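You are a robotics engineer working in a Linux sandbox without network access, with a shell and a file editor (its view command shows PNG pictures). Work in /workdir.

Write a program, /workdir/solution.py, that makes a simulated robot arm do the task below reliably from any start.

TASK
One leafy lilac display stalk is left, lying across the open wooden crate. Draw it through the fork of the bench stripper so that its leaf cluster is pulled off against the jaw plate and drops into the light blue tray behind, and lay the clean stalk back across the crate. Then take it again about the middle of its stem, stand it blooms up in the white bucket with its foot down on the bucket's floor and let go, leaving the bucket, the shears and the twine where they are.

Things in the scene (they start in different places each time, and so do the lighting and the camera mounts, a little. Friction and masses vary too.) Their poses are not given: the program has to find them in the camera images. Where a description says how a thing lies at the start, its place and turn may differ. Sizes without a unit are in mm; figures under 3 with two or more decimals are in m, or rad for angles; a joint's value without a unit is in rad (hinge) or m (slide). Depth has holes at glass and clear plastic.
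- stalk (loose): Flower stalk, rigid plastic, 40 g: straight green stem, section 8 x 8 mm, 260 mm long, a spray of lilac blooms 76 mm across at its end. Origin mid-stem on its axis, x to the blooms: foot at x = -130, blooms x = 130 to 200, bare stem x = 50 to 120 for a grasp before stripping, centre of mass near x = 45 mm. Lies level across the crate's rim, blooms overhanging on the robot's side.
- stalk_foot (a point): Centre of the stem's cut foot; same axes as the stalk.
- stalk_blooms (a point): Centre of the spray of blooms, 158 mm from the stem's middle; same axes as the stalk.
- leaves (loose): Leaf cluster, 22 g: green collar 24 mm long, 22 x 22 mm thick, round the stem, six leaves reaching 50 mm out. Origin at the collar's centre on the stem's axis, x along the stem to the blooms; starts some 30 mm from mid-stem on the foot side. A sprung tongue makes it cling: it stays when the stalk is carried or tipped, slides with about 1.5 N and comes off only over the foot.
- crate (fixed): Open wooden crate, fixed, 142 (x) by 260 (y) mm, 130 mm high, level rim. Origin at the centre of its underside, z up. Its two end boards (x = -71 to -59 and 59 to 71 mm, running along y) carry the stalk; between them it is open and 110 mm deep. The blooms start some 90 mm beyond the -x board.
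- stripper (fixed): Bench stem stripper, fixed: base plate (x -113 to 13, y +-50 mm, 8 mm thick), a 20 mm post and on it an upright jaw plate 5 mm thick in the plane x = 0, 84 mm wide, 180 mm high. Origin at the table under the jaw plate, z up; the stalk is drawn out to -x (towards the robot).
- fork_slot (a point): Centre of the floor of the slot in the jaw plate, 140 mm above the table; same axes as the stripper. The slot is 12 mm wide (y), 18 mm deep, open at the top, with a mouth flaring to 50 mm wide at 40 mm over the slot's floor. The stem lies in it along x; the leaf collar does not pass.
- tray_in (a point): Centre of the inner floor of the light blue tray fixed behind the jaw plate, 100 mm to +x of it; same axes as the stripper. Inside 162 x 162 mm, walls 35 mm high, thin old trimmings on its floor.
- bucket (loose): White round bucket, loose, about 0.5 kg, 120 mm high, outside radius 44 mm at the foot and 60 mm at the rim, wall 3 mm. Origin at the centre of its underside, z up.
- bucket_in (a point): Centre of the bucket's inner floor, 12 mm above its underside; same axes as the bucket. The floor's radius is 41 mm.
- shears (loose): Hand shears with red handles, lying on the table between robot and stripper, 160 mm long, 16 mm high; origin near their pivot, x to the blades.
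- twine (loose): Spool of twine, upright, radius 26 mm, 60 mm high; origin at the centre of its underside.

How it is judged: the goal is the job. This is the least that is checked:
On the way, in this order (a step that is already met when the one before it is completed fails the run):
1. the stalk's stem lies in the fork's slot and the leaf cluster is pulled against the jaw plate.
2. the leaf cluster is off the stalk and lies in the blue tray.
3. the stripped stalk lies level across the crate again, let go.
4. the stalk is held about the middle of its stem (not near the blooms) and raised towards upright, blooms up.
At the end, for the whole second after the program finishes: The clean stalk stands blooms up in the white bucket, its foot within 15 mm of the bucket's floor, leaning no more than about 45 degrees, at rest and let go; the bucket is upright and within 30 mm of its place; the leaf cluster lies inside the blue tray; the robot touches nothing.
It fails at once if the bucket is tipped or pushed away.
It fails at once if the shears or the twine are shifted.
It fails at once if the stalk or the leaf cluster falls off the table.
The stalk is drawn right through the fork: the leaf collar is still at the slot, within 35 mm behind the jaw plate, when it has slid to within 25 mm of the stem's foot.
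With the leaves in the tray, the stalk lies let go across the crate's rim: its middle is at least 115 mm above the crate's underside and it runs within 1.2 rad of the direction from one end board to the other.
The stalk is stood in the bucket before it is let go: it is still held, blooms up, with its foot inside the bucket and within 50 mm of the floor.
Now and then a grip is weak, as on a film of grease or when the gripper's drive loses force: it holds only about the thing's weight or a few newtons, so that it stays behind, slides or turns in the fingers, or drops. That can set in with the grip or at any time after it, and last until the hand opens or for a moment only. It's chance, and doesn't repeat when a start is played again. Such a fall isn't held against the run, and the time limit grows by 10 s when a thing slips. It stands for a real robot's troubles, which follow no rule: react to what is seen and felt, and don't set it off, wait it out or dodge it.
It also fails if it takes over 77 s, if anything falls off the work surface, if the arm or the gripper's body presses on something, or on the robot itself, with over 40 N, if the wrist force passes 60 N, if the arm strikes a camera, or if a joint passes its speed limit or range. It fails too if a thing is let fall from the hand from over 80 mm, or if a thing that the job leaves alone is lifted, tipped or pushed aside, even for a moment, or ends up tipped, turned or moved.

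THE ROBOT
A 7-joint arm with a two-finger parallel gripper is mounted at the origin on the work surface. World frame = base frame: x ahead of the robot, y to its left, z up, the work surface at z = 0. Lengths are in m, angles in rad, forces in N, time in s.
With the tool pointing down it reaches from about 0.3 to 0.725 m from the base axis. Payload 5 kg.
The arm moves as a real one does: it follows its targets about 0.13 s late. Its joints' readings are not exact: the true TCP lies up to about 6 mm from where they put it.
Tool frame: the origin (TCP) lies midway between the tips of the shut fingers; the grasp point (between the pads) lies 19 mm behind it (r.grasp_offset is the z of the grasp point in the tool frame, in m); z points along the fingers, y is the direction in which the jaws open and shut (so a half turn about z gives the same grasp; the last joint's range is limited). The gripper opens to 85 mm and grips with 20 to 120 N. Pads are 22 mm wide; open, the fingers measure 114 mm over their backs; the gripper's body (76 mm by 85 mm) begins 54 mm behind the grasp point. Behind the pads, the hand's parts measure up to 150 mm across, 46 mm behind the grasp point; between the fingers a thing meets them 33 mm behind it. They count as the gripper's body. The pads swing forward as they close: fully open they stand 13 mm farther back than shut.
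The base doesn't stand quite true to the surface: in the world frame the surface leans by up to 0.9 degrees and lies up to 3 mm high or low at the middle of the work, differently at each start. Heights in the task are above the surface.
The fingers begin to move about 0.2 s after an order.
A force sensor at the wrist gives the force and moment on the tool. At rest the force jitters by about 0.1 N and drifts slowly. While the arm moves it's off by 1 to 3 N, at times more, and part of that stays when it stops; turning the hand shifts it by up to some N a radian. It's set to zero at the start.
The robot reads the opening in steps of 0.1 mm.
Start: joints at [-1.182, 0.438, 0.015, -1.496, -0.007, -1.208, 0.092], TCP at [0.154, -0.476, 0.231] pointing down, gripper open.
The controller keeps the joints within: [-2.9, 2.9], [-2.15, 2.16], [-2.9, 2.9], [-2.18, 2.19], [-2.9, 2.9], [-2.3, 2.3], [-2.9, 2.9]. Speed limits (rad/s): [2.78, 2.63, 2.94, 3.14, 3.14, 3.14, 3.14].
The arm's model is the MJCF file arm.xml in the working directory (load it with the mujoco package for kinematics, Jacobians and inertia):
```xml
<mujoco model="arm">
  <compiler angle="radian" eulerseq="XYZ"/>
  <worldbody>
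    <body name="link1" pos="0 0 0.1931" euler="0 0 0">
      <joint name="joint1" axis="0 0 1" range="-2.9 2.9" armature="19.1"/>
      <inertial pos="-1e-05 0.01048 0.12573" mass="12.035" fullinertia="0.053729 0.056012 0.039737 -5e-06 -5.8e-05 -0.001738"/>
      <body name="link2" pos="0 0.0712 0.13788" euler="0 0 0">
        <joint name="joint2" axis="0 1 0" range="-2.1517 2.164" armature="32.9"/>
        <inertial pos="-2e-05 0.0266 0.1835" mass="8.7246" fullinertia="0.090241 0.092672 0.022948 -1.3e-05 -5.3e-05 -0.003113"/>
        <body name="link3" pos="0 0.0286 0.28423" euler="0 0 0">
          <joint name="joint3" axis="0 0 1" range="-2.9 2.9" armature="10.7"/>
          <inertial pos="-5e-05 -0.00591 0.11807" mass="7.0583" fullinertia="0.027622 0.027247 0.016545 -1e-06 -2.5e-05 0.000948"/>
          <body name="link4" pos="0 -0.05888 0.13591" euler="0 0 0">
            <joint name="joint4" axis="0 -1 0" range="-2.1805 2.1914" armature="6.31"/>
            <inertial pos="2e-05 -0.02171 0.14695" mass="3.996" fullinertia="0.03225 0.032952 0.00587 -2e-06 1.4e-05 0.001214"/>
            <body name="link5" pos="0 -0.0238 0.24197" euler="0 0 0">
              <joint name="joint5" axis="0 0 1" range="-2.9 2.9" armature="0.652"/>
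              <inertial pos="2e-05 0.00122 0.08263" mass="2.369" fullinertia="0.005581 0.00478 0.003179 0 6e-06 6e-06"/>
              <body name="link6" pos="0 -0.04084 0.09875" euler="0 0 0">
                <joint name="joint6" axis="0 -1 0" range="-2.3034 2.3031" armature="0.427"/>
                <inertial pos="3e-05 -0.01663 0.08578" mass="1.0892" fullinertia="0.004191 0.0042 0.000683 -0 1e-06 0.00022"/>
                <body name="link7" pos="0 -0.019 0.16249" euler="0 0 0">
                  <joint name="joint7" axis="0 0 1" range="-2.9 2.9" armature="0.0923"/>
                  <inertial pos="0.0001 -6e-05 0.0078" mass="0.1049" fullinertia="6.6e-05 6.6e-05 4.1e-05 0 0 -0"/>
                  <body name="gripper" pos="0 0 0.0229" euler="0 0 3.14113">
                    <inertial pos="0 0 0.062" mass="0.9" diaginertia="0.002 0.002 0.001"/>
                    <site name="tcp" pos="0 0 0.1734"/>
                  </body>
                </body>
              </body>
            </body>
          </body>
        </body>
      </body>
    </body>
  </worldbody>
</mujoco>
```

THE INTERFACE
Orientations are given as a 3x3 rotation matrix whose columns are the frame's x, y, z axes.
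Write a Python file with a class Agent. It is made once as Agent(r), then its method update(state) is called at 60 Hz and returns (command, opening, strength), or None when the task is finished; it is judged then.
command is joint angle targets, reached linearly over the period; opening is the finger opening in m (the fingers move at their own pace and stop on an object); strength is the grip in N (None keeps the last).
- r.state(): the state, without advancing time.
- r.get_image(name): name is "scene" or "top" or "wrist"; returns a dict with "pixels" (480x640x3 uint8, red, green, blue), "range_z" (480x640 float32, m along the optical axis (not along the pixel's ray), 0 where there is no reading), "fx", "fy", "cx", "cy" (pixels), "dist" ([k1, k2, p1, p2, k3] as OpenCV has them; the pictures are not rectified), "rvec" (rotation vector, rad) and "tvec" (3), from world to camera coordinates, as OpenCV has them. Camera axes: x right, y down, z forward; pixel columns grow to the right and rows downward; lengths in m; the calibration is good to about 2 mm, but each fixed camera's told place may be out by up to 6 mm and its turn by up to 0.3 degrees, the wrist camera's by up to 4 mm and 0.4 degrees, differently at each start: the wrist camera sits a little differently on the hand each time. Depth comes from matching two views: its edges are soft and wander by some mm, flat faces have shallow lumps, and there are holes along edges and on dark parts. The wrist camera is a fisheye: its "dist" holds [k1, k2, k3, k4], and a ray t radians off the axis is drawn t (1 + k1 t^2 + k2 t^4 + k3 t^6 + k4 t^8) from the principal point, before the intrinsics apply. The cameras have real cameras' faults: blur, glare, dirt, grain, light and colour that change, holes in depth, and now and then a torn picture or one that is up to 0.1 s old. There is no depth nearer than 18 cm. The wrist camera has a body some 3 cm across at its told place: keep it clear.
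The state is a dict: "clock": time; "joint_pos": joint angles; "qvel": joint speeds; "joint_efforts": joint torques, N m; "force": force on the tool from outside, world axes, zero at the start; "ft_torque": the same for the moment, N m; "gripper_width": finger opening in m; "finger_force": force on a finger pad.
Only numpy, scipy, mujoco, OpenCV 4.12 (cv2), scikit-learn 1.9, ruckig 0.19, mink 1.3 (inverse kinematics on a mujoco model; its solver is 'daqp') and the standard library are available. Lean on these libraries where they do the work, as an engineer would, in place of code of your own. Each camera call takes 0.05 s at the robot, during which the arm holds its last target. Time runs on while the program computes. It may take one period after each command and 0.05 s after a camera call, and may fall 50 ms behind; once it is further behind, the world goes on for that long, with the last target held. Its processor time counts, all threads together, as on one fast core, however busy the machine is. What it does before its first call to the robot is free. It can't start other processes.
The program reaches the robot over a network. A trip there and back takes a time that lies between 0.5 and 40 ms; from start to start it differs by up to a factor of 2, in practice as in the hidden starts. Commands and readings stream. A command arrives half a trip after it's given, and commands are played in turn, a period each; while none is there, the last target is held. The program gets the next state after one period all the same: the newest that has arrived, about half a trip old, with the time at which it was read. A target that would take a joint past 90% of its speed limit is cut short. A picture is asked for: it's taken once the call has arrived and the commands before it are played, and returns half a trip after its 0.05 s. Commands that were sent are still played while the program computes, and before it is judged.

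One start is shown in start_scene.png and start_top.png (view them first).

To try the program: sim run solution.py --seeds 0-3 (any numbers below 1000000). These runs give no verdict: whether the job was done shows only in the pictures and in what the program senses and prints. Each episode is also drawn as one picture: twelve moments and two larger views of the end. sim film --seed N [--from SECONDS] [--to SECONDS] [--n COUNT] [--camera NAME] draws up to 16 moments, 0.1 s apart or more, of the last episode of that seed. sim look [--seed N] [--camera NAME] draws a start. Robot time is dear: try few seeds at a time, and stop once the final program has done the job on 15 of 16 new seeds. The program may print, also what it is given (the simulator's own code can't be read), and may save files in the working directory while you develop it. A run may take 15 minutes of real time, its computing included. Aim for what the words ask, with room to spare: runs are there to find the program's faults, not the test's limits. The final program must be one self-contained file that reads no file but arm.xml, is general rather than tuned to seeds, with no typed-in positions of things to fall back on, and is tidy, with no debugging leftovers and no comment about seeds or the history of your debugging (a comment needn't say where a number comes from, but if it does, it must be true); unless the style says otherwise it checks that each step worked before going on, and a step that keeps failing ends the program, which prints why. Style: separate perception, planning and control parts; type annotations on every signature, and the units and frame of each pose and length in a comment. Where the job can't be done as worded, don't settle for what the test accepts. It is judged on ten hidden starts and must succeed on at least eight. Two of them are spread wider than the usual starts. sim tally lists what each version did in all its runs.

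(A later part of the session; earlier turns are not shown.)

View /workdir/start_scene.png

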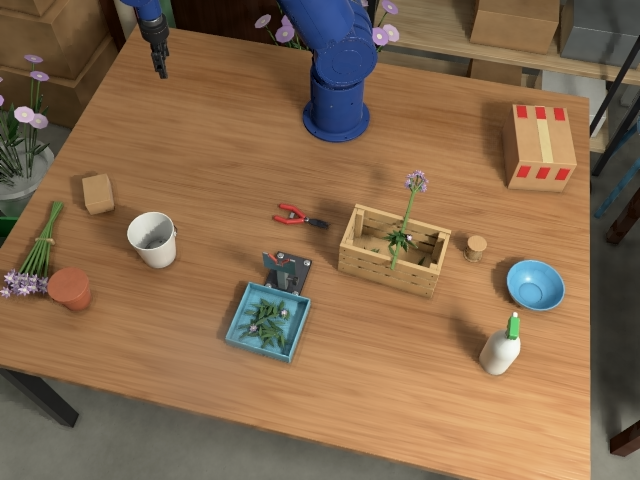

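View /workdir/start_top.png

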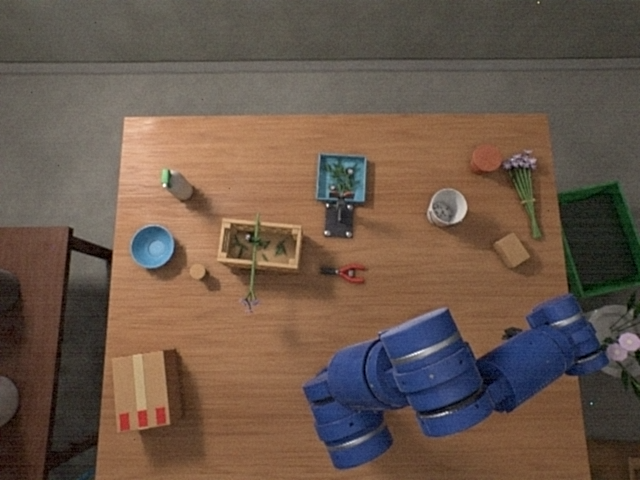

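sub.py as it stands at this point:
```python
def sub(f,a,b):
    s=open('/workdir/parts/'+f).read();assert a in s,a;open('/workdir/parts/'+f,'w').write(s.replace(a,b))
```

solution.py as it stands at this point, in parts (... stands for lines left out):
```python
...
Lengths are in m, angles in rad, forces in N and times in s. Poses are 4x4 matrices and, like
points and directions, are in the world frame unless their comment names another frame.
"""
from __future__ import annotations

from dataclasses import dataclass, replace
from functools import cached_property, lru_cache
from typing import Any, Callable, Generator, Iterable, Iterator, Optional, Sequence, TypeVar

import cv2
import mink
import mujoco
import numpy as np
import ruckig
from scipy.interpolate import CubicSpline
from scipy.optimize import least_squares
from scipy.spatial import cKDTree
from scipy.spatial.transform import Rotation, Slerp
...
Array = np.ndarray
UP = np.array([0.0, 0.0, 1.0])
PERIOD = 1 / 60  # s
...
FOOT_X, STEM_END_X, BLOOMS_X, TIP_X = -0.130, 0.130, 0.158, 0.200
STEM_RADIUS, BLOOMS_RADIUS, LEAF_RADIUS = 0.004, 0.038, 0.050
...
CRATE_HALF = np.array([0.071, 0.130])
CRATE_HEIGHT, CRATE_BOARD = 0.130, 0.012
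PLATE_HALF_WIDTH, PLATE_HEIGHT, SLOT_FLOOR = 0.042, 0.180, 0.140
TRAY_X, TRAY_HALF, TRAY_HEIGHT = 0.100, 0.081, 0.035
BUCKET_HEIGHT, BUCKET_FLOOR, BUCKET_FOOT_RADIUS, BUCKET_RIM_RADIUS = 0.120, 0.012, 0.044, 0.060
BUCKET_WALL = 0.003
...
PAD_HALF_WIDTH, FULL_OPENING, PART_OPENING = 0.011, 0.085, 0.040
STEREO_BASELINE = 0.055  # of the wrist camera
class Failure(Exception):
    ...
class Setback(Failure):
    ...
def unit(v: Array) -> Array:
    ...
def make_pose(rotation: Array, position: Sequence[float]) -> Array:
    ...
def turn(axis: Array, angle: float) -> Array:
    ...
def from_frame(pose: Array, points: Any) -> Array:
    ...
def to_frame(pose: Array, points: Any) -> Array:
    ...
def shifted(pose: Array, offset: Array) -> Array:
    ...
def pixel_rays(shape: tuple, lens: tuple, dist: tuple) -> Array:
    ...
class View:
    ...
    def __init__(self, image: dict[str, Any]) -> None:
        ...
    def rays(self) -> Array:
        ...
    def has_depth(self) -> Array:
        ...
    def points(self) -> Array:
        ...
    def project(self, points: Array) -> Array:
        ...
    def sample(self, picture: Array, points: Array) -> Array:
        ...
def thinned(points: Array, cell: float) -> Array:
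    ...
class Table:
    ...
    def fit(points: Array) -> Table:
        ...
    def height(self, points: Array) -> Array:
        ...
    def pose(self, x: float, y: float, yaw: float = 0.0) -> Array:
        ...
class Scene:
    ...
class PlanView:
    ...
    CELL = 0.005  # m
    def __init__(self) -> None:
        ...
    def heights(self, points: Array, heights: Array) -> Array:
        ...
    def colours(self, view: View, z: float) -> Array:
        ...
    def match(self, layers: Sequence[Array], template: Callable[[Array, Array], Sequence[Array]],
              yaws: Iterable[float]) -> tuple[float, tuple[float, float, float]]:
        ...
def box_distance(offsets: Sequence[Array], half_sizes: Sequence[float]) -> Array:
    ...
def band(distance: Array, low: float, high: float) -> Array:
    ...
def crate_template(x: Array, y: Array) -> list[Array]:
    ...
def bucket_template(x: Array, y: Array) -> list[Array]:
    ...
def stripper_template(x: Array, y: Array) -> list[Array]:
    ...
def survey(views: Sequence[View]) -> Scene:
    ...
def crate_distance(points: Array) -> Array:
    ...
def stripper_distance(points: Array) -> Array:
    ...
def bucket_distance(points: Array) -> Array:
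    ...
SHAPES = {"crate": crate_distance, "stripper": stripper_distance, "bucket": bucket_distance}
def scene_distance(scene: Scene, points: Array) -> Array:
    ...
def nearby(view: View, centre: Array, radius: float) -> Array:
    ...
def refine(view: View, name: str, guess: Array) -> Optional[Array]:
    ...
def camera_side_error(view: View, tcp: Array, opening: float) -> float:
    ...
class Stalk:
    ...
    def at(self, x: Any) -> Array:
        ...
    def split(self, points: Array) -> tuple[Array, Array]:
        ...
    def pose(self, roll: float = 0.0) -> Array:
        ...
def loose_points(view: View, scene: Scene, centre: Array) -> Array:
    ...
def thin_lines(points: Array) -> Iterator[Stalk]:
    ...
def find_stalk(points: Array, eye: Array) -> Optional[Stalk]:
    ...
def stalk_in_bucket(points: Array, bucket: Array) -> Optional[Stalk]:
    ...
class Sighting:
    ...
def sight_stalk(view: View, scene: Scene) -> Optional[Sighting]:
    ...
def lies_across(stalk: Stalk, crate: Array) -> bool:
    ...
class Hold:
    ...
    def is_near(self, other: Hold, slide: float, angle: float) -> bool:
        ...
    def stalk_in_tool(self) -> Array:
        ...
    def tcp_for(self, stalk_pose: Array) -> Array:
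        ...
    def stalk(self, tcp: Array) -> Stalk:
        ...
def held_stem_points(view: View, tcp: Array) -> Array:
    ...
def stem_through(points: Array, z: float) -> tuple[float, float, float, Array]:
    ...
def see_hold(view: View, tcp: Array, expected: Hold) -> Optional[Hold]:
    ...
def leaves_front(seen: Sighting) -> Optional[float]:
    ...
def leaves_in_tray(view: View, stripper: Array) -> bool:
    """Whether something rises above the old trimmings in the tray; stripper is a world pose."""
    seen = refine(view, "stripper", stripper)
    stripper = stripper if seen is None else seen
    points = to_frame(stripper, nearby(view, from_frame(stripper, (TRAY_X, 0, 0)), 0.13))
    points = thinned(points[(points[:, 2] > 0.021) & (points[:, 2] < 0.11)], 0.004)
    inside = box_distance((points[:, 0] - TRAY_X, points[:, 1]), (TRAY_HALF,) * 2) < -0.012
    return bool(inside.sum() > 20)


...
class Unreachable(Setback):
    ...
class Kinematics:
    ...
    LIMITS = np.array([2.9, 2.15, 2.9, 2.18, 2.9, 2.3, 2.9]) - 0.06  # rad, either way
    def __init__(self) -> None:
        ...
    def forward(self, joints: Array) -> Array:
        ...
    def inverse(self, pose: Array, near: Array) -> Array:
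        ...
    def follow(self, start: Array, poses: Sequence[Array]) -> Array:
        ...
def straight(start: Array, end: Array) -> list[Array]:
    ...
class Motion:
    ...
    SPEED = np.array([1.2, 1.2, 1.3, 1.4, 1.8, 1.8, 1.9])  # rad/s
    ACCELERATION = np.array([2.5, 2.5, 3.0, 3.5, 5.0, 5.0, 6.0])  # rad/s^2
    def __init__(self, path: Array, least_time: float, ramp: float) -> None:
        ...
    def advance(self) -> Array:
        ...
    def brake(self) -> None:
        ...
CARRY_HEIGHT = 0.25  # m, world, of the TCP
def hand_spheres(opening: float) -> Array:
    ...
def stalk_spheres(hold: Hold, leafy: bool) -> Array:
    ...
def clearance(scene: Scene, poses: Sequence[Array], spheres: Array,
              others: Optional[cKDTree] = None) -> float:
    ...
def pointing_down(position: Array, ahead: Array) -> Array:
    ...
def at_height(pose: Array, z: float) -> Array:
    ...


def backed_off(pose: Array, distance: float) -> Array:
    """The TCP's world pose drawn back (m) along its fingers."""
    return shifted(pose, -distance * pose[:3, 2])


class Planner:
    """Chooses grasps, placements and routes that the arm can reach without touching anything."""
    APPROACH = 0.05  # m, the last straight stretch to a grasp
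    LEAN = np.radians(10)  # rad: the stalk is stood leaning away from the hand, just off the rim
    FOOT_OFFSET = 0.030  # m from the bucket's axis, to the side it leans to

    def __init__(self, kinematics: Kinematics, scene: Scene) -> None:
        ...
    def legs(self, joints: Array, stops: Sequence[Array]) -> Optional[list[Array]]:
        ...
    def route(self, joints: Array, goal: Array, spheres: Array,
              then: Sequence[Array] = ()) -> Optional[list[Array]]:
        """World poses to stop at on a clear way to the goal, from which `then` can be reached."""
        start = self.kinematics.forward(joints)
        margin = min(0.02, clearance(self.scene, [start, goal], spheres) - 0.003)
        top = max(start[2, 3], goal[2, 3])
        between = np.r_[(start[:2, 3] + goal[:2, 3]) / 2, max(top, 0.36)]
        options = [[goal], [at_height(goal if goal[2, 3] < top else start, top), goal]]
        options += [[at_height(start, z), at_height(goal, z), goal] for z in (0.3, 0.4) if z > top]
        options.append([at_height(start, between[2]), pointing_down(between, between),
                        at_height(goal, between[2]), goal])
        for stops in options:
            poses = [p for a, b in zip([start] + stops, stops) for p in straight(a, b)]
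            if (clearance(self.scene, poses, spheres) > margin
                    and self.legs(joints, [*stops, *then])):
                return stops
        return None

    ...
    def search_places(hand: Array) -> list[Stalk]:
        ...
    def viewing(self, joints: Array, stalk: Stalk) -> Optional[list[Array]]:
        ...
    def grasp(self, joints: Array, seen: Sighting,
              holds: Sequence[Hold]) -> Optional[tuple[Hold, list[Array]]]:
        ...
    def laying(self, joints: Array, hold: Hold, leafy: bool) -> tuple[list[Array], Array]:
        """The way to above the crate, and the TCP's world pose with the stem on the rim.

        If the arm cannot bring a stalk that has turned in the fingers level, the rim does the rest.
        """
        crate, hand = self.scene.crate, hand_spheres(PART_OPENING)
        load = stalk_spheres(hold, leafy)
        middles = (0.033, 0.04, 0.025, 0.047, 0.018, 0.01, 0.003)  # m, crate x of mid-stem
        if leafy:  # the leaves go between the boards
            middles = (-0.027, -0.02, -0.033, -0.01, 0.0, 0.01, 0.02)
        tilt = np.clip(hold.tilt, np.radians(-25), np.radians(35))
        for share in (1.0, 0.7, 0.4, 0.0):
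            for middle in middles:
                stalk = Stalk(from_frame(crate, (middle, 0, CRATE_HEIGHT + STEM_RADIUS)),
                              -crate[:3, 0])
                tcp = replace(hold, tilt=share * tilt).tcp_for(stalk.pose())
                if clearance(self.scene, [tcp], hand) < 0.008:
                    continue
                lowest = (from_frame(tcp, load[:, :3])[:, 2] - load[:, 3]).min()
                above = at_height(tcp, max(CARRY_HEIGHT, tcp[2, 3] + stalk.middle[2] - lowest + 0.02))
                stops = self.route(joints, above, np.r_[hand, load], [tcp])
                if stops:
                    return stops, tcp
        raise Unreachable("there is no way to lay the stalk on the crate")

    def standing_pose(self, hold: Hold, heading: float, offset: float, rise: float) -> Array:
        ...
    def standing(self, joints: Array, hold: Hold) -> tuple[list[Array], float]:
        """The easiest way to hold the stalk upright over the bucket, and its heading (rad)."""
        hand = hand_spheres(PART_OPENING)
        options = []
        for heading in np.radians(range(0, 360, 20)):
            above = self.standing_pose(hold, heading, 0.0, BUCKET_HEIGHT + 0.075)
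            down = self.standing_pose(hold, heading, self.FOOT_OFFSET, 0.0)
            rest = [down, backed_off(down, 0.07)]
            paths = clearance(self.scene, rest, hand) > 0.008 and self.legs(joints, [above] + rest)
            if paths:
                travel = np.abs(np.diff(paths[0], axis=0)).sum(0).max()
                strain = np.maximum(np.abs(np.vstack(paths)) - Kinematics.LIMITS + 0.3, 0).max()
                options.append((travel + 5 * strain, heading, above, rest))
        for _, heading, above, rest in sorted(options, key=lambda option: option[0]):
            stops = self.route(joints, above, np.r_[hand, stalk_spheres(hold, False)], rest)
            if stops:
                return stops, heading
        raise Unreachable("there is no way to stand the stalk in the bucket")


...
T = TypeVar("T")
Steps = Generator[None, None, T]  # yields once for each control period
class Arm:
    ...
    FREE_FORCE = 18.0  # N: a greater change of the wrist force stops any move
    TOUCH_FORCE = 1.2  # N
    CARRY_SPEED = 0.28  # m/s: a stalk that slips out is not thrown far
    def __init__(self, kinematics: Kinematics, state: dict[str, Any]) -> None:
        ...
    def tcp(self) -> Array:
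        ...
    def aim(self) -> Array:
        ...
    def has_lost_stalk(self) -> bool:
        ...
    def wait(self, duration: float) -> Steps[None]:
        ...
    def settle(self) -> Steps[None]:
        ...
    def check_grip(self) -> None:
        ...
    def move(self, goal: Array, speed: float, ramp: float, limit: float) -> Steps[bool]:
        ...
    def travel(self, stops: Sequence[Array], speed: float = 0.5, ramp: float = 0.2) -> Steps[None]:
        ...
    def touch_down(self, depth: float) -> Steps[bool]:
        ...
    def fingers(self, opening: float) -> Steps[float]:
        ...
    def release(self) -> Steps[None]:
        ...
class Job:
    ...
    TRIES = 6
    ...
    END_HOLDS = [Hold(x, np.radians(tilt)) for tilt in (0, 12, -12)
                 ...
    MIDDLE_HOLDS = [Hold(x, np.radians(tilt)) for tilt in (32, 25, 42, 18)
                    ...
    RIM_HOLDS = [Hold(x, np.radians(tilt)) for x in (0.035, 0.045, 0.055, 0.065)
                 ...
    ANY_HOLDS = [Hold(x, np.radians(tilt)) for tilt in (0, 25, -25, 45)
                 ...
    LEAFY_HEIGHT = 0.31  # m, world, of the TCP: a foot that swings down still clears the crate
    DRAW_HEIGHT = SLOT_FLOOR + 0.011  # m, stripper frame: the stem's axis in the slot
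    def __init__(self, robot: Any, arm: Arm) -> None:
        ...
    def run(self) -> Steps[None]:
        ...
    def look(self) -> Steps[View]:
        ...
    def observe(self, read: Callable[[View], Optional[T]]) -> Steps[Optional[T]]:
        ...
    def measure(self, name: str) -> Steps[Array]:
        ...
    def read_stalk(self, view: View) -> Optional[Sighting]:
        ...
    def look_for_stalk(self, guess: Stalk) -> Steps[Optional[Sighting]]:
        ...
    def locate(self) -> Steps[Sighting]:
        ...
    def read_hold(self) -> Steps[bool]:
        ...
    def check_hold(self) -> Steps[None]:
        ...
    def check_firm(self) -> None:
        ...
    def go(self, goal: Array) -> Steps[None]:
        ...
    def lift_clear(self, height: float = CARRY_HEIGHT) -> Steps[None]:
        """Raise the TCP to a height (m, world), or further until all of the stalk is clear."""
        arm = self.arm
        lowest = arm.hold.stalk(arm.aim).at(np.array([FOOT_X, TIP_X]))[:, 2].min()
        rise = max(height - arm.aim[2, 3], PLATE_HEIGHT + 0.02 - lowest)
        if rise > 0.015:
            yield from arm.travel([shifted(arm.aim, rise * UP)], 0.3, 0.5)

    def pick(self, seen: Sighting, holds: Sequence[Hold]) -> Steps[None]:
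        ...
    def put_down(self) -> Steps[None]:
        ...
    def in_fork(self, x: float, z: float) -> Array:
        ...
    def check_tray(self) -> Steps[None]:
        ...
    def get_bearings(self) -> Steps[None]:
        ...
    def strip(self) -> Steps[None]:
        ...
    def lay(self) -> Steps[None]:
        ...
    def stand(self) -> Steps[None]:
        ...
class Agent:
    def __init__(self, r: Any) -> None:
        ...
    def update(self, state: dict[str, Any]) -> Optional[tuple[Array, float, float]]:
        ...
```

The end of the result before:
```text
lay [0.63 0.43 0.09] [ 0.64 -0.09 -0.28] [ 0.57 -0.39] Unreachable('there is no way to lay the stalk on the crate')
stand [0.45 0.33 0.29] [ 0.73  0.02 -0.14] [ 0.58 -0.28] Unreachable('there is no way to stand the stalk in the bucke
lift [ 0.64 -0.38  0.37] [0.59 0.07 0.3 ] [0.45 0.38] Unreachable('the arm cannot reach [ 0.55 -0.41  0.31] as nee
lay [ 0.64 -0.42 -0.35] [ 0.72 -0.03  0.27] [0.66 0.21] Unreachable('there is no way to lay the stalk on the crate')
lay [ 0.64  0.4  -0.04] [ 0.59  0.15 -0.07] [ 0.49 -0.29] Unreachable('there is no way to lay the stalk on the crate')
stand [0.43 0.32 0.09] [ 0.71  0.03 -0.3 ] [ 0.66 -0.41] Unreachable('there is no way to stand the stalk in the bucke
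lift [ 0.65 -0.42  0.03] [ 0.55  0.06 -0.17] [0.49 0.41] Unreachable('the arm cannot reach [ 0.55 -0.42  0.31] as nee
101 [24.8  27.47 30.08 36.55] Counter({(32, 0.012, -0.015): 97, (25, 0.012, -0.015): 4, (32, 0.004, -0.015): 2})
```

```bash
cd /workdir; python3 - <<'E'
from sub import sub
sub('f_plan.py','''        for share in (1.0, 0.7, 0.4, 0.0):
            for middle in middles:
                stalk = Stalk(from_frame(crate, (middle, 0, CRATE_HEIGHT + STEM_RADIUS)),''','''        near_side = -0.07 * np.sign(crate[:2, 1] @ crate[:2, 3])  # m, crate y
        for share in (1.0, 0.7, 0.4, 0.0):
            for side, middle in product((0.0, near_side), middles):
                stalk = Stalk(from_frame(crate, (middle, side, CRATE_HEIGHT + STEM_RADIUS)),''')
sub('a_head.py','from typing import Any, Callable, Generator, Iterable, Iterator, Optional, Sequence, TypeVar','from itertools import product\nfrom typing import Any, Callable, Generator, Iterable, Iterator, Optional, Sequence, TypeVar')
sub('f_plan.py','''        between = np.r_[(start[:2, 3] + goal[:2, 3]) / 2, max(top, 0.36)]
''','')
sub('f_plan.py','''        options.append([at_height(start, between[2]), pointing_down(between, between),
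                        at_height(goal, between[2]), goal])
''','''        easy = easy_pose(start, goal)
        options += [[easy, goal], [at_height(start, easy[2, 3]), easy, goal]]
''')
sub('f_plan.py','''class Planner:''','''def easy_pose(start: Array, goal: Array) -> Array:
    """A high world pose between two others, at mid reach and with the wrist unwound."""
    outwards = unit((start[:3, 3] + goal[:3, 3]) * (1, 1, 0))
    return pointing_down(0.52 * outwards + 0.37 * UP, outwards)


class Planner:''')
sub('f_plan.py','''            paths = clearance(self.scene, rest, hand) > 0.008 and self.legs(joints, [above] + rest)
            if paths:
                travel = np.abs(np.diff(paths[0], axis=0)).sum(0).max()
                strain = np.maximum(np.abs(np.vstack(paths)) - Kinematics.LIMITS + 0.3, 0).max()
''','''            if clearance(self.scene, rest, hand) < 0.008:
                continue
            easy = easy_pose(self.kinematics.forward(joints), above)
            paths = self.legs(joints, [above] + rest) or self.legs(joints, [easy, above] + rest)
            if paths:
                path = np.vstack(paths)
                travel = np.abs(np.diff(path, axis=0)).sum(0).max()
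                strain = np.maximum(np.abs(path) - Kinematics.LIMITS + 0.3, 0).max()
''')
sub('g_ctl.py','''        if rise > 0.015:
''','''        while rise > 0.015 and not self.planner.legs(arm.target, [shifted(arm.aim, rise * UP)]):
            rise -= 0.02
        if rise > 0.015:
''')
sub('g_ctl.py','"""Raise the TCP to a height (m, world), or further until all of the stalk is clear."""','"""Raise the TCP, within reach, to a height (m, world) or until all the stalk is clear."""')
sub('d_zhold.py','inside.sum() > 20','inside.sum() > 17')
E
cat parts/[a-g]_*.py > solution.py; python3 st.py; awk 'length>100{print FILENAME":"FNR": "$0}' parts/[a-g]_*.py; cat parts/g_ctl.py
```

```text
lay [0.63 0.43 0.09] [ 0.64 -0.09 -0.28] [ 0.57 -0.39] Unreachable('there is no way to lay the stalk on the crate')
stand [0.45 0.33 0.29] [ 0.73  0.02 -0.14] [ 0.58 -0.28] Unreachable('there is no way to stand the stalk in the bucke
lift [ 0.64 -0.38  0.37] [0.59 0.07 0.3 ] [0.45 0.38] Unreachable('the arm cannot reach [ 0.55 -0.41  0.31] as nee
lay [ 0.64 -0.42 -0.35] [ 0.72 -0.03  0.27] [0.66 0.21] Unreachable('there is no way to lay the stalk on the crate')
lay [ 0.64  0.4  -0.04] [ 0.59  0.15 -0.07] [ 0.49 -0.29] Unreachable('there is no way to lay the stalk on the crate')
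stand [0.43 0.32 0.09] [ 0.71  0.03 -0.3 ] [ 0.66 -0.41] Unreachable('there is no way to stand the stalk in the bucke
lift [ 0.65 -0.42  0.03] [ 0.55  0.06 -0.17] [0.49 0.41] Unreachable('the arm cannot reach [ 0.55 -0.42  0.31] as nee
101 [24.8  27.43 29.78 36.9 ] Counter({(32, 0.012, -0.015): 97, (25, 0.012, -0.015): 4, (32, 0.004, -0.015): 2})
parts/b_view.py:201:     on_crate = (box_distance((x + 0.06, y), (0.21, CRATE_HALF[1])) < 0) & ((z > 0.075) | (x > -0.07))
parts/f_plan.py:100:         """Where to look for a lost stalk: under the hand (m, world), then in rings round the base."""
parts/f_plan.py:162:                 above = at_height(tcp, max(CARRY_HEIGHT, tcp[2, 3] + stalk.middle[2] - lowest + 0.02))
parts/g_ctl.py:320:         """The TCP's world pose with the stem along the slot, mid-stem at x, z (m, stripper frame)."""
# ======================================================================================
# Control
# ======================================================================================

T = TypeVar("T")
Steps = Generator[None, None, T]  # yields once for each control period


class Arm:
    """Guarded motions of arm and gripper. `target`, `opening` and `strength` are the command."""
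    FREE_FORCE = 18.0  # N: a greater change of the wrist force stops any move
    TOUCH_FORCE = 1.2  # N
    CARRY_SPEED = 0.28  # m/s: a stalk that slips out is not thrown far

    def __init__(self, kinematics: Kinematics, state: dict[str, Any]) -> None:
        self.kinematics, self.state = kinematics, state
        self.target: Array = np.array(state["joint_pos"])  # rad
        self.opening, self.strength = FULL_OPENING, 28.0  # m, N
        self.hold: Optional[Hold] = None

    @property
    def tcp(self) -> Array:
        """World pose of the TCP, as measured."""
        return self.kinematics.forward(self.state["joint_pos"])

    @property
    def aim(self) -> Array:
        """World pose of the TCP, as commanded."""
        return self.kinematics.forward(self.target)

    @property
    def has_lost_stalk(self) -> bool:
        return self.hold is not None and self.state["gripper_width"] < 0.003

    def wait(self, duration: float) -> Steps[None]:
        for _ in range(round(duration / PERIOD)):
            yield

    def settle(self) -> Steps[None]:
        """Wait until the arm has been still for longer than a picture may be old."""
        still = 0
        for _ in range(45):
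            still = still + 1 if np.abs(self.state["qvel"]).max() < 0.03 else 0
            if still > 6:
                return
            yield

    def check_grip(self) -> None:
        if self.has_lost_stalk:
            self.hold = None
            raise Setback("the stalk slipped out of the fingers")

    def move(self, goal: Array, speed: float, ramp: float, limit: float) -> Steps[bool]:
        """Go straight to a world pose at a speed (m/s) that is reached in ramp (s) or more.

        If a force of more than limit (N) resists, go back to just before that and return False.
        """
        start = self.aim
        path = self.kinematics.follow(self.target, straight(start, goal))
        way = goal[:3, 3] - start[:3, 3]
        motion = Motion(path, np.linalg.norm(way) / speed, ramp)
        unloaded, trail = np.array(self.state["force"]), [self.target]
        if np.linalg.norm(unloaded) > 10 and limit >= self.FREE_FORCE:  # it starts in contact
            unloaded, limit = np.zeros(3), np.linalg.norm(unloaded) + 10
        while not motion.done:
            self.target = motion.advance()
            trail.append(self.target)
            yield
            change = self.state["force"] - unloaded
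            unloaded += 0.01 * change  # the sensor's zero drifts as the hand turns
            helping = max(0.0, change @ unit(way + 1e-9))  # going on relieves this part
            if np.linalg.norm(change) - 1.5 * helping > limit:
                for self.target in trail[-17::4][::-1] if speed < 0.05 else trail[-17:][::-1]:
                    yield
                return False
            if self.has_lost_stalk:
                motion.brake()
        self.check_grip()
        return True

    def travel(self, stops: Sequence[Array], speed: float = 0.5, ramp: float = 0.2) -> Steps[None]:
        """Go through world poses, where nothing should be in the way, at a speed (m/s)."""
        if self.hold:
            speed = min(speed, self.CARRY_SPEED)
        for stop in stops:
            if not (yield from self.move(stop, speed, ramp, self.FREE_FORCE)):
                yield from self.settle()
                raise Setback("something is in the way")

    def touch_down(self, depth: float) -> Steps[bool]:
        """Creep down by at most depth (m); True if the stalk came to rest on something."""
        yield from self.settle()
        free = yield from self.move(shifted(self.aim, -depth * UP), 0.007, 0.1, self.TOUCH_FORCE)
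        return not free

    def fingers(self, opening: float) -> Steps[float]:
        """Set the opening (m), wait for the fingers to stop and return the opening reached."""
        self.opening, widths = opening, []
        while len(widths) < 26 or (np.ptp(widths[-6:]) > 0.0003 and len(widths) < 120):
            widths.append(self.state["gripper_width"])
            yield
        return widths[-1]

    def release(self) -> Steps[None]:
        self.hold = None
        yield from self.fingers(PART_OPENING)


class Job:
    """The steps of the job. Each begins from whatever a failed try left behind."""
    TRIES = 6
    # Holds in order of preference: m along the stalk and degrees of tilt.
    END_HOLDS = [Hold(x, np.radians(tilt)) for tilt in (0, 12, -12)
                 for x in (0.070, 0.076, 0.062, 0.083, 0.090, 0.054)]
    MIDDLE_HOLDS = [Hold(x, np.radians(tilt)) for tilt in (32, 25, 42, 18)
                    for x in (0.012, 0.020, 0.004)]
    RIM_HOLDS = [Hold(x, np.radians(tilt)) for x in (0.035, 0.045, 0.055, 0.065)
                 for tilt in (30, 20)]  # for a stalk that has fallen into the bucket
    ANY_HOLDS = [Hold(x, np.radians(tilt)) for tilt in (0, 25, -25, 45)
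                 for x in (0.045, 0.060, 0.030, 0.075, 0.015, 0.090, 0.0, 0.105, -0.020, -0.060)]
    LEAFY_HEIGHT = 0.31  # m, world, of the TCP: a foot that swings down still clears the crate
    DRAW_HEIGHT = SLOT_FLOOR + 0.011  # m, stripper frame: the stem's axis in the slot

    def __init__(self, robot: Any, arm: Arm) -> None:
        self.robot, self.arm = robot, arm
        self.scene: Scene
        self.planner: Planner
        self.fork: Array  # world pose of the stripper, from the close look at it
        self.grasped: Hold  # as it was when the fingers closed
        self.left_at: Optional[Stalk] = None  # where the stalk should lie; None once it is lifted
        self.sighting: Optional[Sighting] = None  # good until the hand goes for the stalk
        self.side_errors: list[float] = []  # m, tool y
        self.leafy = True  # until the leaves have been seen in the tray
        self.drawn = False  # the leaves may be off, and the tray has not been looked into since
        self.raised = False  # the stalk has been held upright by its middle
        self.stood = False  # the stalk was let go with its foot on the bucket's floor

    def run(self) -> Steps[None]:
        for name, step in (("finding the things", self.get_bearings),
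                           ("stripping the stalk", self.strip),
                           ("laying the stalk on the crate", self.lay),
                           ("standing the stalk in the bucket", self.stand)):
            for tries_left in reversed(range(self.TRIES)):
                try:
                    yield from step()
                    break
                except Setback as setback:
                    if not tries_left:
                        raise Failure(f"{name} keeps failing: {setback}") from setback
                    print(f"{self.arm.state['clock']:.1f} s, {name}: {setback}; trying again")
        print("Done: the clean stalk stands in the bucket")

    # Looking

    def look(self) -> Steps[View]:
        """A wrist view from the arm at rest, with the camera's place centred on the fingers."""
        yield from self.arm.settle()
        view, tcp = View(self.robot.get_image("wrist")), self.arm.tcp
        width = self.arm.state["gripper_width"]
        if width > FULL_OPENING - 0.001:
            self.side_errors.append(camera_side_error(view, tcp, width))
        view.pose = shifted(view.pose, -np.median(self.side_errors) * tcp[:3, 1])
        return view

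    def observe(self, read: Callable[[View], Optional[T]]) -> Steps[Optional[T]]:
        """Read something from a wrist view, with a second picture if the first will not do."""
        result = read((yield from self.look()))
        return read((yield from self.look())) if result is None else result

    def measure(self, name: str) -> Steps[Array]:
        """Update and return a thing's world pose from where the hand is now."""
        pose = yield from self.observe(lambda view: refine(view, name, getattr(self.scene, name)))
        if pose is None:
            raise Setback(f"the wrist camera does not see the {name}")
        setattr(self.scene, name, pose)
        return pose

    def read_stalk(self, view: View) -> Optional[Sighting]:
        """Bring the scene up to date from a wrist view, and find the loose stalk in it."""
        scene, eye = self.scene, view.pose[:3, 3]
        scene.table = Table.fit(nearby(view, eye, 0.33))
        for name in SHAPES:
            if np.linalg.norm(getattr(scene, name)[:2, 3] - eye[:2]) < 0.4:
                pose = refine(view, name, getattr(scene, name))
                if pose is not None:
                    setattr(scene, name, pose)
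        return sight_stalk(view, scene)

    def look_for_stalk(self, guess: Stalk) -> Steps[Optional[Sighting]]:
        """Look at where the stalk may be; None if it is not seen or the arm cannot get there."""
        self.arm.opening = FULL_OPENING
        stops = self.planner.viewing(self.arm.target, guess)
        if not stops:
            return None
        yield from self.arm.travel(stops)
        return (yield from self.observe(self.read_stalk))

    def locate(self) -> Steps[Sighting]:
        """Find the loose stalk, first where it was left and then round about.

        A stalk that is found somewhere unexpected is confirmed by a second look, from above it.
        """
        if self.sighting:
            return self.sighting
        hand = self.arm.aim
        guesses = self.planner.search_places(hand[:3, 3])
        if not self.left_at or self.stood:  # get the fingers clear of wherever it came to rest
            self.arm.opening = PART_OPENING
            away = backed_off(hand, 0.05)
            yield from self.arm.travel([at_height(away, max(away[2, 3], 0.32))], 0.3)
        for guess in [self.left_at] + guesses if self.left_at else guesses:
            found = yield from self.look_for_stalk(guess)
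            if found and np.linalg.norm(found.stalk.at(TIP_X) - guess.at(TIP_X)) > 0.13:
                found = yield from self.look_for_stalk(found.stalk)
            if found:
                self.sighting, self.left_at = found, found.stalk
                return found
        raise Setback("the stalk is not seen")

    def read_hold(self) -> Steps[bool]:
        """Update the arm's hold from a wrist view; True if the stalk has not moved in the hand."""
        arm, before = self.arm, self.arm.hold
        for _ in range(2):
            seen = see_hold((yield from self.look()), arm.tcp, before)
            arm.check_grip()
            if seen and seen.is_near(before, 0.008, 0.0):
                arm.hold = seen
                return True
        # A stem that is held but out of sight has swung round until its heavy end hangs down.
        arm.hold = seen or replace(before, tilt=np.radians(-62 if before.x < 0.04 else 60))
        return False

    def check_hold(self) -> Steps[None]:
        """Make sure that the stalk sits still in the hand, much as it was grasped."""
        for _ in range(2):
            still = yield from self.read_hold()
            if not self.arm.hold.is_near(self.grasped, 0.02, np.radians(11.5)):
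                break
            if still:
                return
        raise Setback("the stalk has moved in the fingers")

    def check_firm(self) -> None:
        if self.arm.state["finger_force"] < 0.4 * self.arm.strength:
            raise Setback("the grip is weak")

    # Handling

    def go(self, goal: Array) -> Steps[None]:
        """Take the hand and its load to a world pose by a clear way."""
        spheres = hand_spheres(max(self.arm.opening, PART_OPENING))
        if self.arm.hold:
            spheres = np.r_[spheres, stalk_spheres(self.arm.hold, self.leafy and not self.drawn)]
        stops = self.planner.route(self.arm.target, goal, spheres)
        if not stops:
            raise Unreachable(f"there is no clear way to {np.round(goal[:3, 3], 3)}")
        yield from self.arm.travel(stops)

    def lift_clear(self, height: float = CARRY_HEIGHT) -> Steps[None]:
        """Raise the TCP, within reach, to a height (m, world) or until all the stalk is clear."""
        arm = self.arm
        lowest = arm.hold.stalk(arm.aim).at(np.array([FOOT_X, TIP_X]))[:, 2].min()
        rise = max(height - arm.aim[2, 3], PLATE_HEIGHT + 0.02 - lowest)
        while rise > 0.015 and not self.planner.legs(arm.target, [shifted(arm.aim, rise * UP)]):
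            rise -= 0.02
        if rise > 0.015:
            yield from arm.travel([shifted(arm.aim, rise * UP)], 0.3, 0.5)

    def pick(self, seen: Sighting, holds: Sequence[Hold]) -> Steps[None]:
        """Grasp and lift the stalk.

        If none of the holds has room, any other is used to free it, which counts as a setback.
        """
        arm, self.sighting = self.arm, None
        plan = self.planner.grasp(arm.target, seen, holds)
        makeshift = plan is None
        plan = plan or self.planner.grasp(arm.target, seen, self.ANY_HOLDS)
        if not plan:
            raise Setback("there is no room to grasp the stalk")
        hold, stops = plan
        arm.opening = PART_OPENING
        yield from arm.travel(stops[:-1])
        yield from arm.travel(stops[-1:], 0.08, 0.4)
        if not 0.003 < (yield from arm.fingers(0.0)) < 0.014:
            yield from arm.release()
            yield from arm.travel(stops[-2:-1], 0.1)
            raise Setback("the fingers did not close on the stem")
        arm.hold, self.grasped, self.left_at = hold, hold, None
        if abs(seen.stalk.axis[2]) > 0.05:  # it leans on something: ease it away first
            yield from arm.travel([shifted(arm.aim, 0.02 * UP + 0.01 * seen.stalk.axis)], 0.04, 0.4)
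        yield from self.lift_clear(self.LEAFY_HEIGHT if self.leafy else CARRY_HEIGHT)
        yield from self.check_hold()
        self.check_firm()
        if makeshift:
            raise Setback("the stalk could not be taken at the right place")

    def put_down(self) -> Steps[None]:
        """Lay the held stalk across the crate and let go."""
        arm = self.arm
        yield from self.lift_clear()
        yield from self.read_hold()
        for _ in range(3):
            stops, _ = self.planner.laying(arm.target, arm.hold, self.leafy)
            yield from arm.travel(stops)
            if (yield from self.read_hold()):
                break
        pose = refine((yield from self.look()), "crate", self.scene.crate)
        self.scene.crate = self.scene.crate if pose is None else pose
        stops, down = self.planner.laying(arm.target, arm.hold, self.leafy)
        if np.linalg.norm((stops[-1] - arm.aim)[:2, 3]) > 0.015:
            yield from arm.travel(stops)
        yield from arm.travel([shifted(down, 0.025 * UP)], 0.2, 0.4)
        yield from arm.move(shifted(down, 0.002 * UP), 0.035, 0.3, arm.FREE_FORCE)
        axis = -self.scene.crate[:3, 0]
        self.left_at = Stalk(from_frame(down, (0, 0, arm.hold.z)) - arm.hold.x * axis, axis)
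        yield from arm.release()
        yield from arm.travel([backed_off(arm.aim, 0.04)], 0.15, 0.3)

    def in_fork(self, x: float, z: float) -> Array:
        """The TCP's world pose with the stem along the slot, mid-stem at x, z (m, stripper frame)."""
        stalk = Stalk(from_frame(self.fork, (x, 0, z)), -self.fork[:3, 0])
        return self.arm.hold.tcp_for(stalk.pose())

    def check_tray(self) -> Steps[None]:
        """Look into the tray, from beside it so that a held stem does not hide it."""
        if self.arm.hold:
            yield from self.lift_clear()
            yield from self.read_hold()
            yield from self.lift_clear()
        spot = from_frame(self.fork, (-0.08, 0.10, 0.27))
        spot[2] = max(spot[2], self.arm.aim[2, 3])
        yield from self.go(pointing_down(spot, self.fork[:3, 0]))
        if (yield from self.observe(lambda view: leaves_in_tray(view, self.fork) or None)):
            self.leafy = False
        self.drawn = False

    # The steps

    def get_bearings(self) -> Steps[None]:
        self.scene = survey([View(self.robot.get_image(name)) for name in ("scene", "top")])
        self.planner = Planner(self.arm.kinematics, self.scene)
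        crate, stripper = self.scene.crate, self.scene.stripper
        self.left_at = Stalk(from_frame(crate, (-0.03, 0, CRATE_HEIGHT)), -crate[:3, 0])
        yield from self.look()
        yield from self.go(pointing_down(from_frame(stripper, (-0.10, 0, 0.265)), stripper[:3, 0]))
        self.fork = yield from self.measure("stripper")

    def strip(self) -> Steps[None]:
        arm = self.arm
        if self.drawn:
            yield from self.check_tray()
            if not self.leafy:
                return
        if arm.hold:
            yield from self.put_down()
        seen = yield from self.locate()
        front = leaves_front(seen)
        if front is None:
            self.sighting, self.drawn = None, True
            raise Setback("the leaves are neither on the stalk nor in the tray")
        entry = max(0.012, front + 0.018)  # m, stalk x: where the stem goes into the slot
        yield from self.pick(seen, [hold for hold in self.END_HOLDS if hold.x > entry + 0.03])
        yield from self.go(self.in_fork(entry, self.LEAFY_HEIGHT + 0.03))
        yield from self.check_hold()
        self.check_firm()
        yield from arm.travel([self.in_fork(entry, PLATE_HEIGHT)], 0.25, 0.4)
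        yield from arm.travel([self.in_fork(entry, self.DRAW_HEIGHT)], 0.04)
        yield from arm.travel([self.in_fork(-0.05, self.DRAW_HEIGHT)], 0.06, 0.6)
        yield from self.check_hold()
        self.drawn = True
        yield from arm.travel([self.in_fork(FOOT_X - 0.025, self.DRAW_HEIGHT)], 0.07, 0.4)
        yield from self.check_tray()
        if self.leafy:
            raise Setback("the leaves are not in the tray")

    def lay(self) -> Steps[None]:
        if not self.arm.hold:
            seen = yield from self.locate()
            if lies_across(seen.stalk, self.scene.crate):
                return
            yield from self.pick(seen, self.ANY_HOLDS)
        yield from self.put_down()
        seen = yield from self.locate()
        if not lies_across(seen.stalk, self.scene.crate):
            raise Setback("the stalk does not lie level across the crate")

    def stand(self) -> Steps[None]:
        arm, planner = self.arm, self.planner
        if arm.hold:
            yield from self.put_down()
        seen = yield from self.locate()
        if self.stood and seen.in_bucket:
            return
        self.stood = False
        again = seen.in_bucket and self.raised
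        yield from self.pick(seen, self.RIM_HOLDS if again else self.MIDDLE_HOLDS)
        for _ in range(2):  # a second time to make up for a small slip on the way
            hold = arm.hold
            stops, heading = planner.standing(arm.target, hold)
            yield from arm.travel(stops)
            yield from self.check_hold()
            if arm.hold.tilt == hold.tilt:
                break
        self.raised = True
        yield from self.measure("bucket")
        inside, low = (planner.standing_pose(arm.hold, heading, share * planner.FOOT_OFFSET, rise)
                       for share, rise in ((0.7, 0.04), (1.0, 0.008)))
        yield from arm.travel([inside], 0.13, 0.4)
        yield from arm.move(low, 0.04, 0.3, 6.0)
        if not (yield from arm.touch_down(0.022)):
            raise Setback("the foot did not meet the bucket's floor")
        self.left_at, self.stood = arm.hold.stalk(arm.aim), True
        yield from arm.release()
        yield from arm.travel([backed_off(arm.aim, 0.07)], 0.12, 0.4)
        arm.opening = FULL_OPENING
        yield from arm.travel([shifted(backed_off(arm.aim, 0.03), 0.06 * UP)])
        yield from arm.wait(0.5)
        bucket = yield from self.measure("bucket")
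        if not (yield from self.observe(lambda view: stalk_in_bucket(
                loose_points(view, self.scene, bucket[:3, 3]), bucket))):
            raise Setback("the stalk is not seen standing in the bucket")


class Agent:
    def __init__(self, r: Any) -> None:
        self.arm = Arm(Kinematics(), r.state())
        self.steps = Job(r, self.arm).run()

    def update(self, state: dict[str, Any]) -> Optional[tuple[Array, float, float]]:
        """Joint targets (rad), opening (m) and grip (N) for this period; None at the end."""
        self.arm.state = state
        try:
            next(self.steps)
        except StopIteration:
            return None
        except Failure as failure:
            print(f"Stopped: {failure}")
            return None
        return self.arm.target, self.arm.opening, self.arm.strength
```

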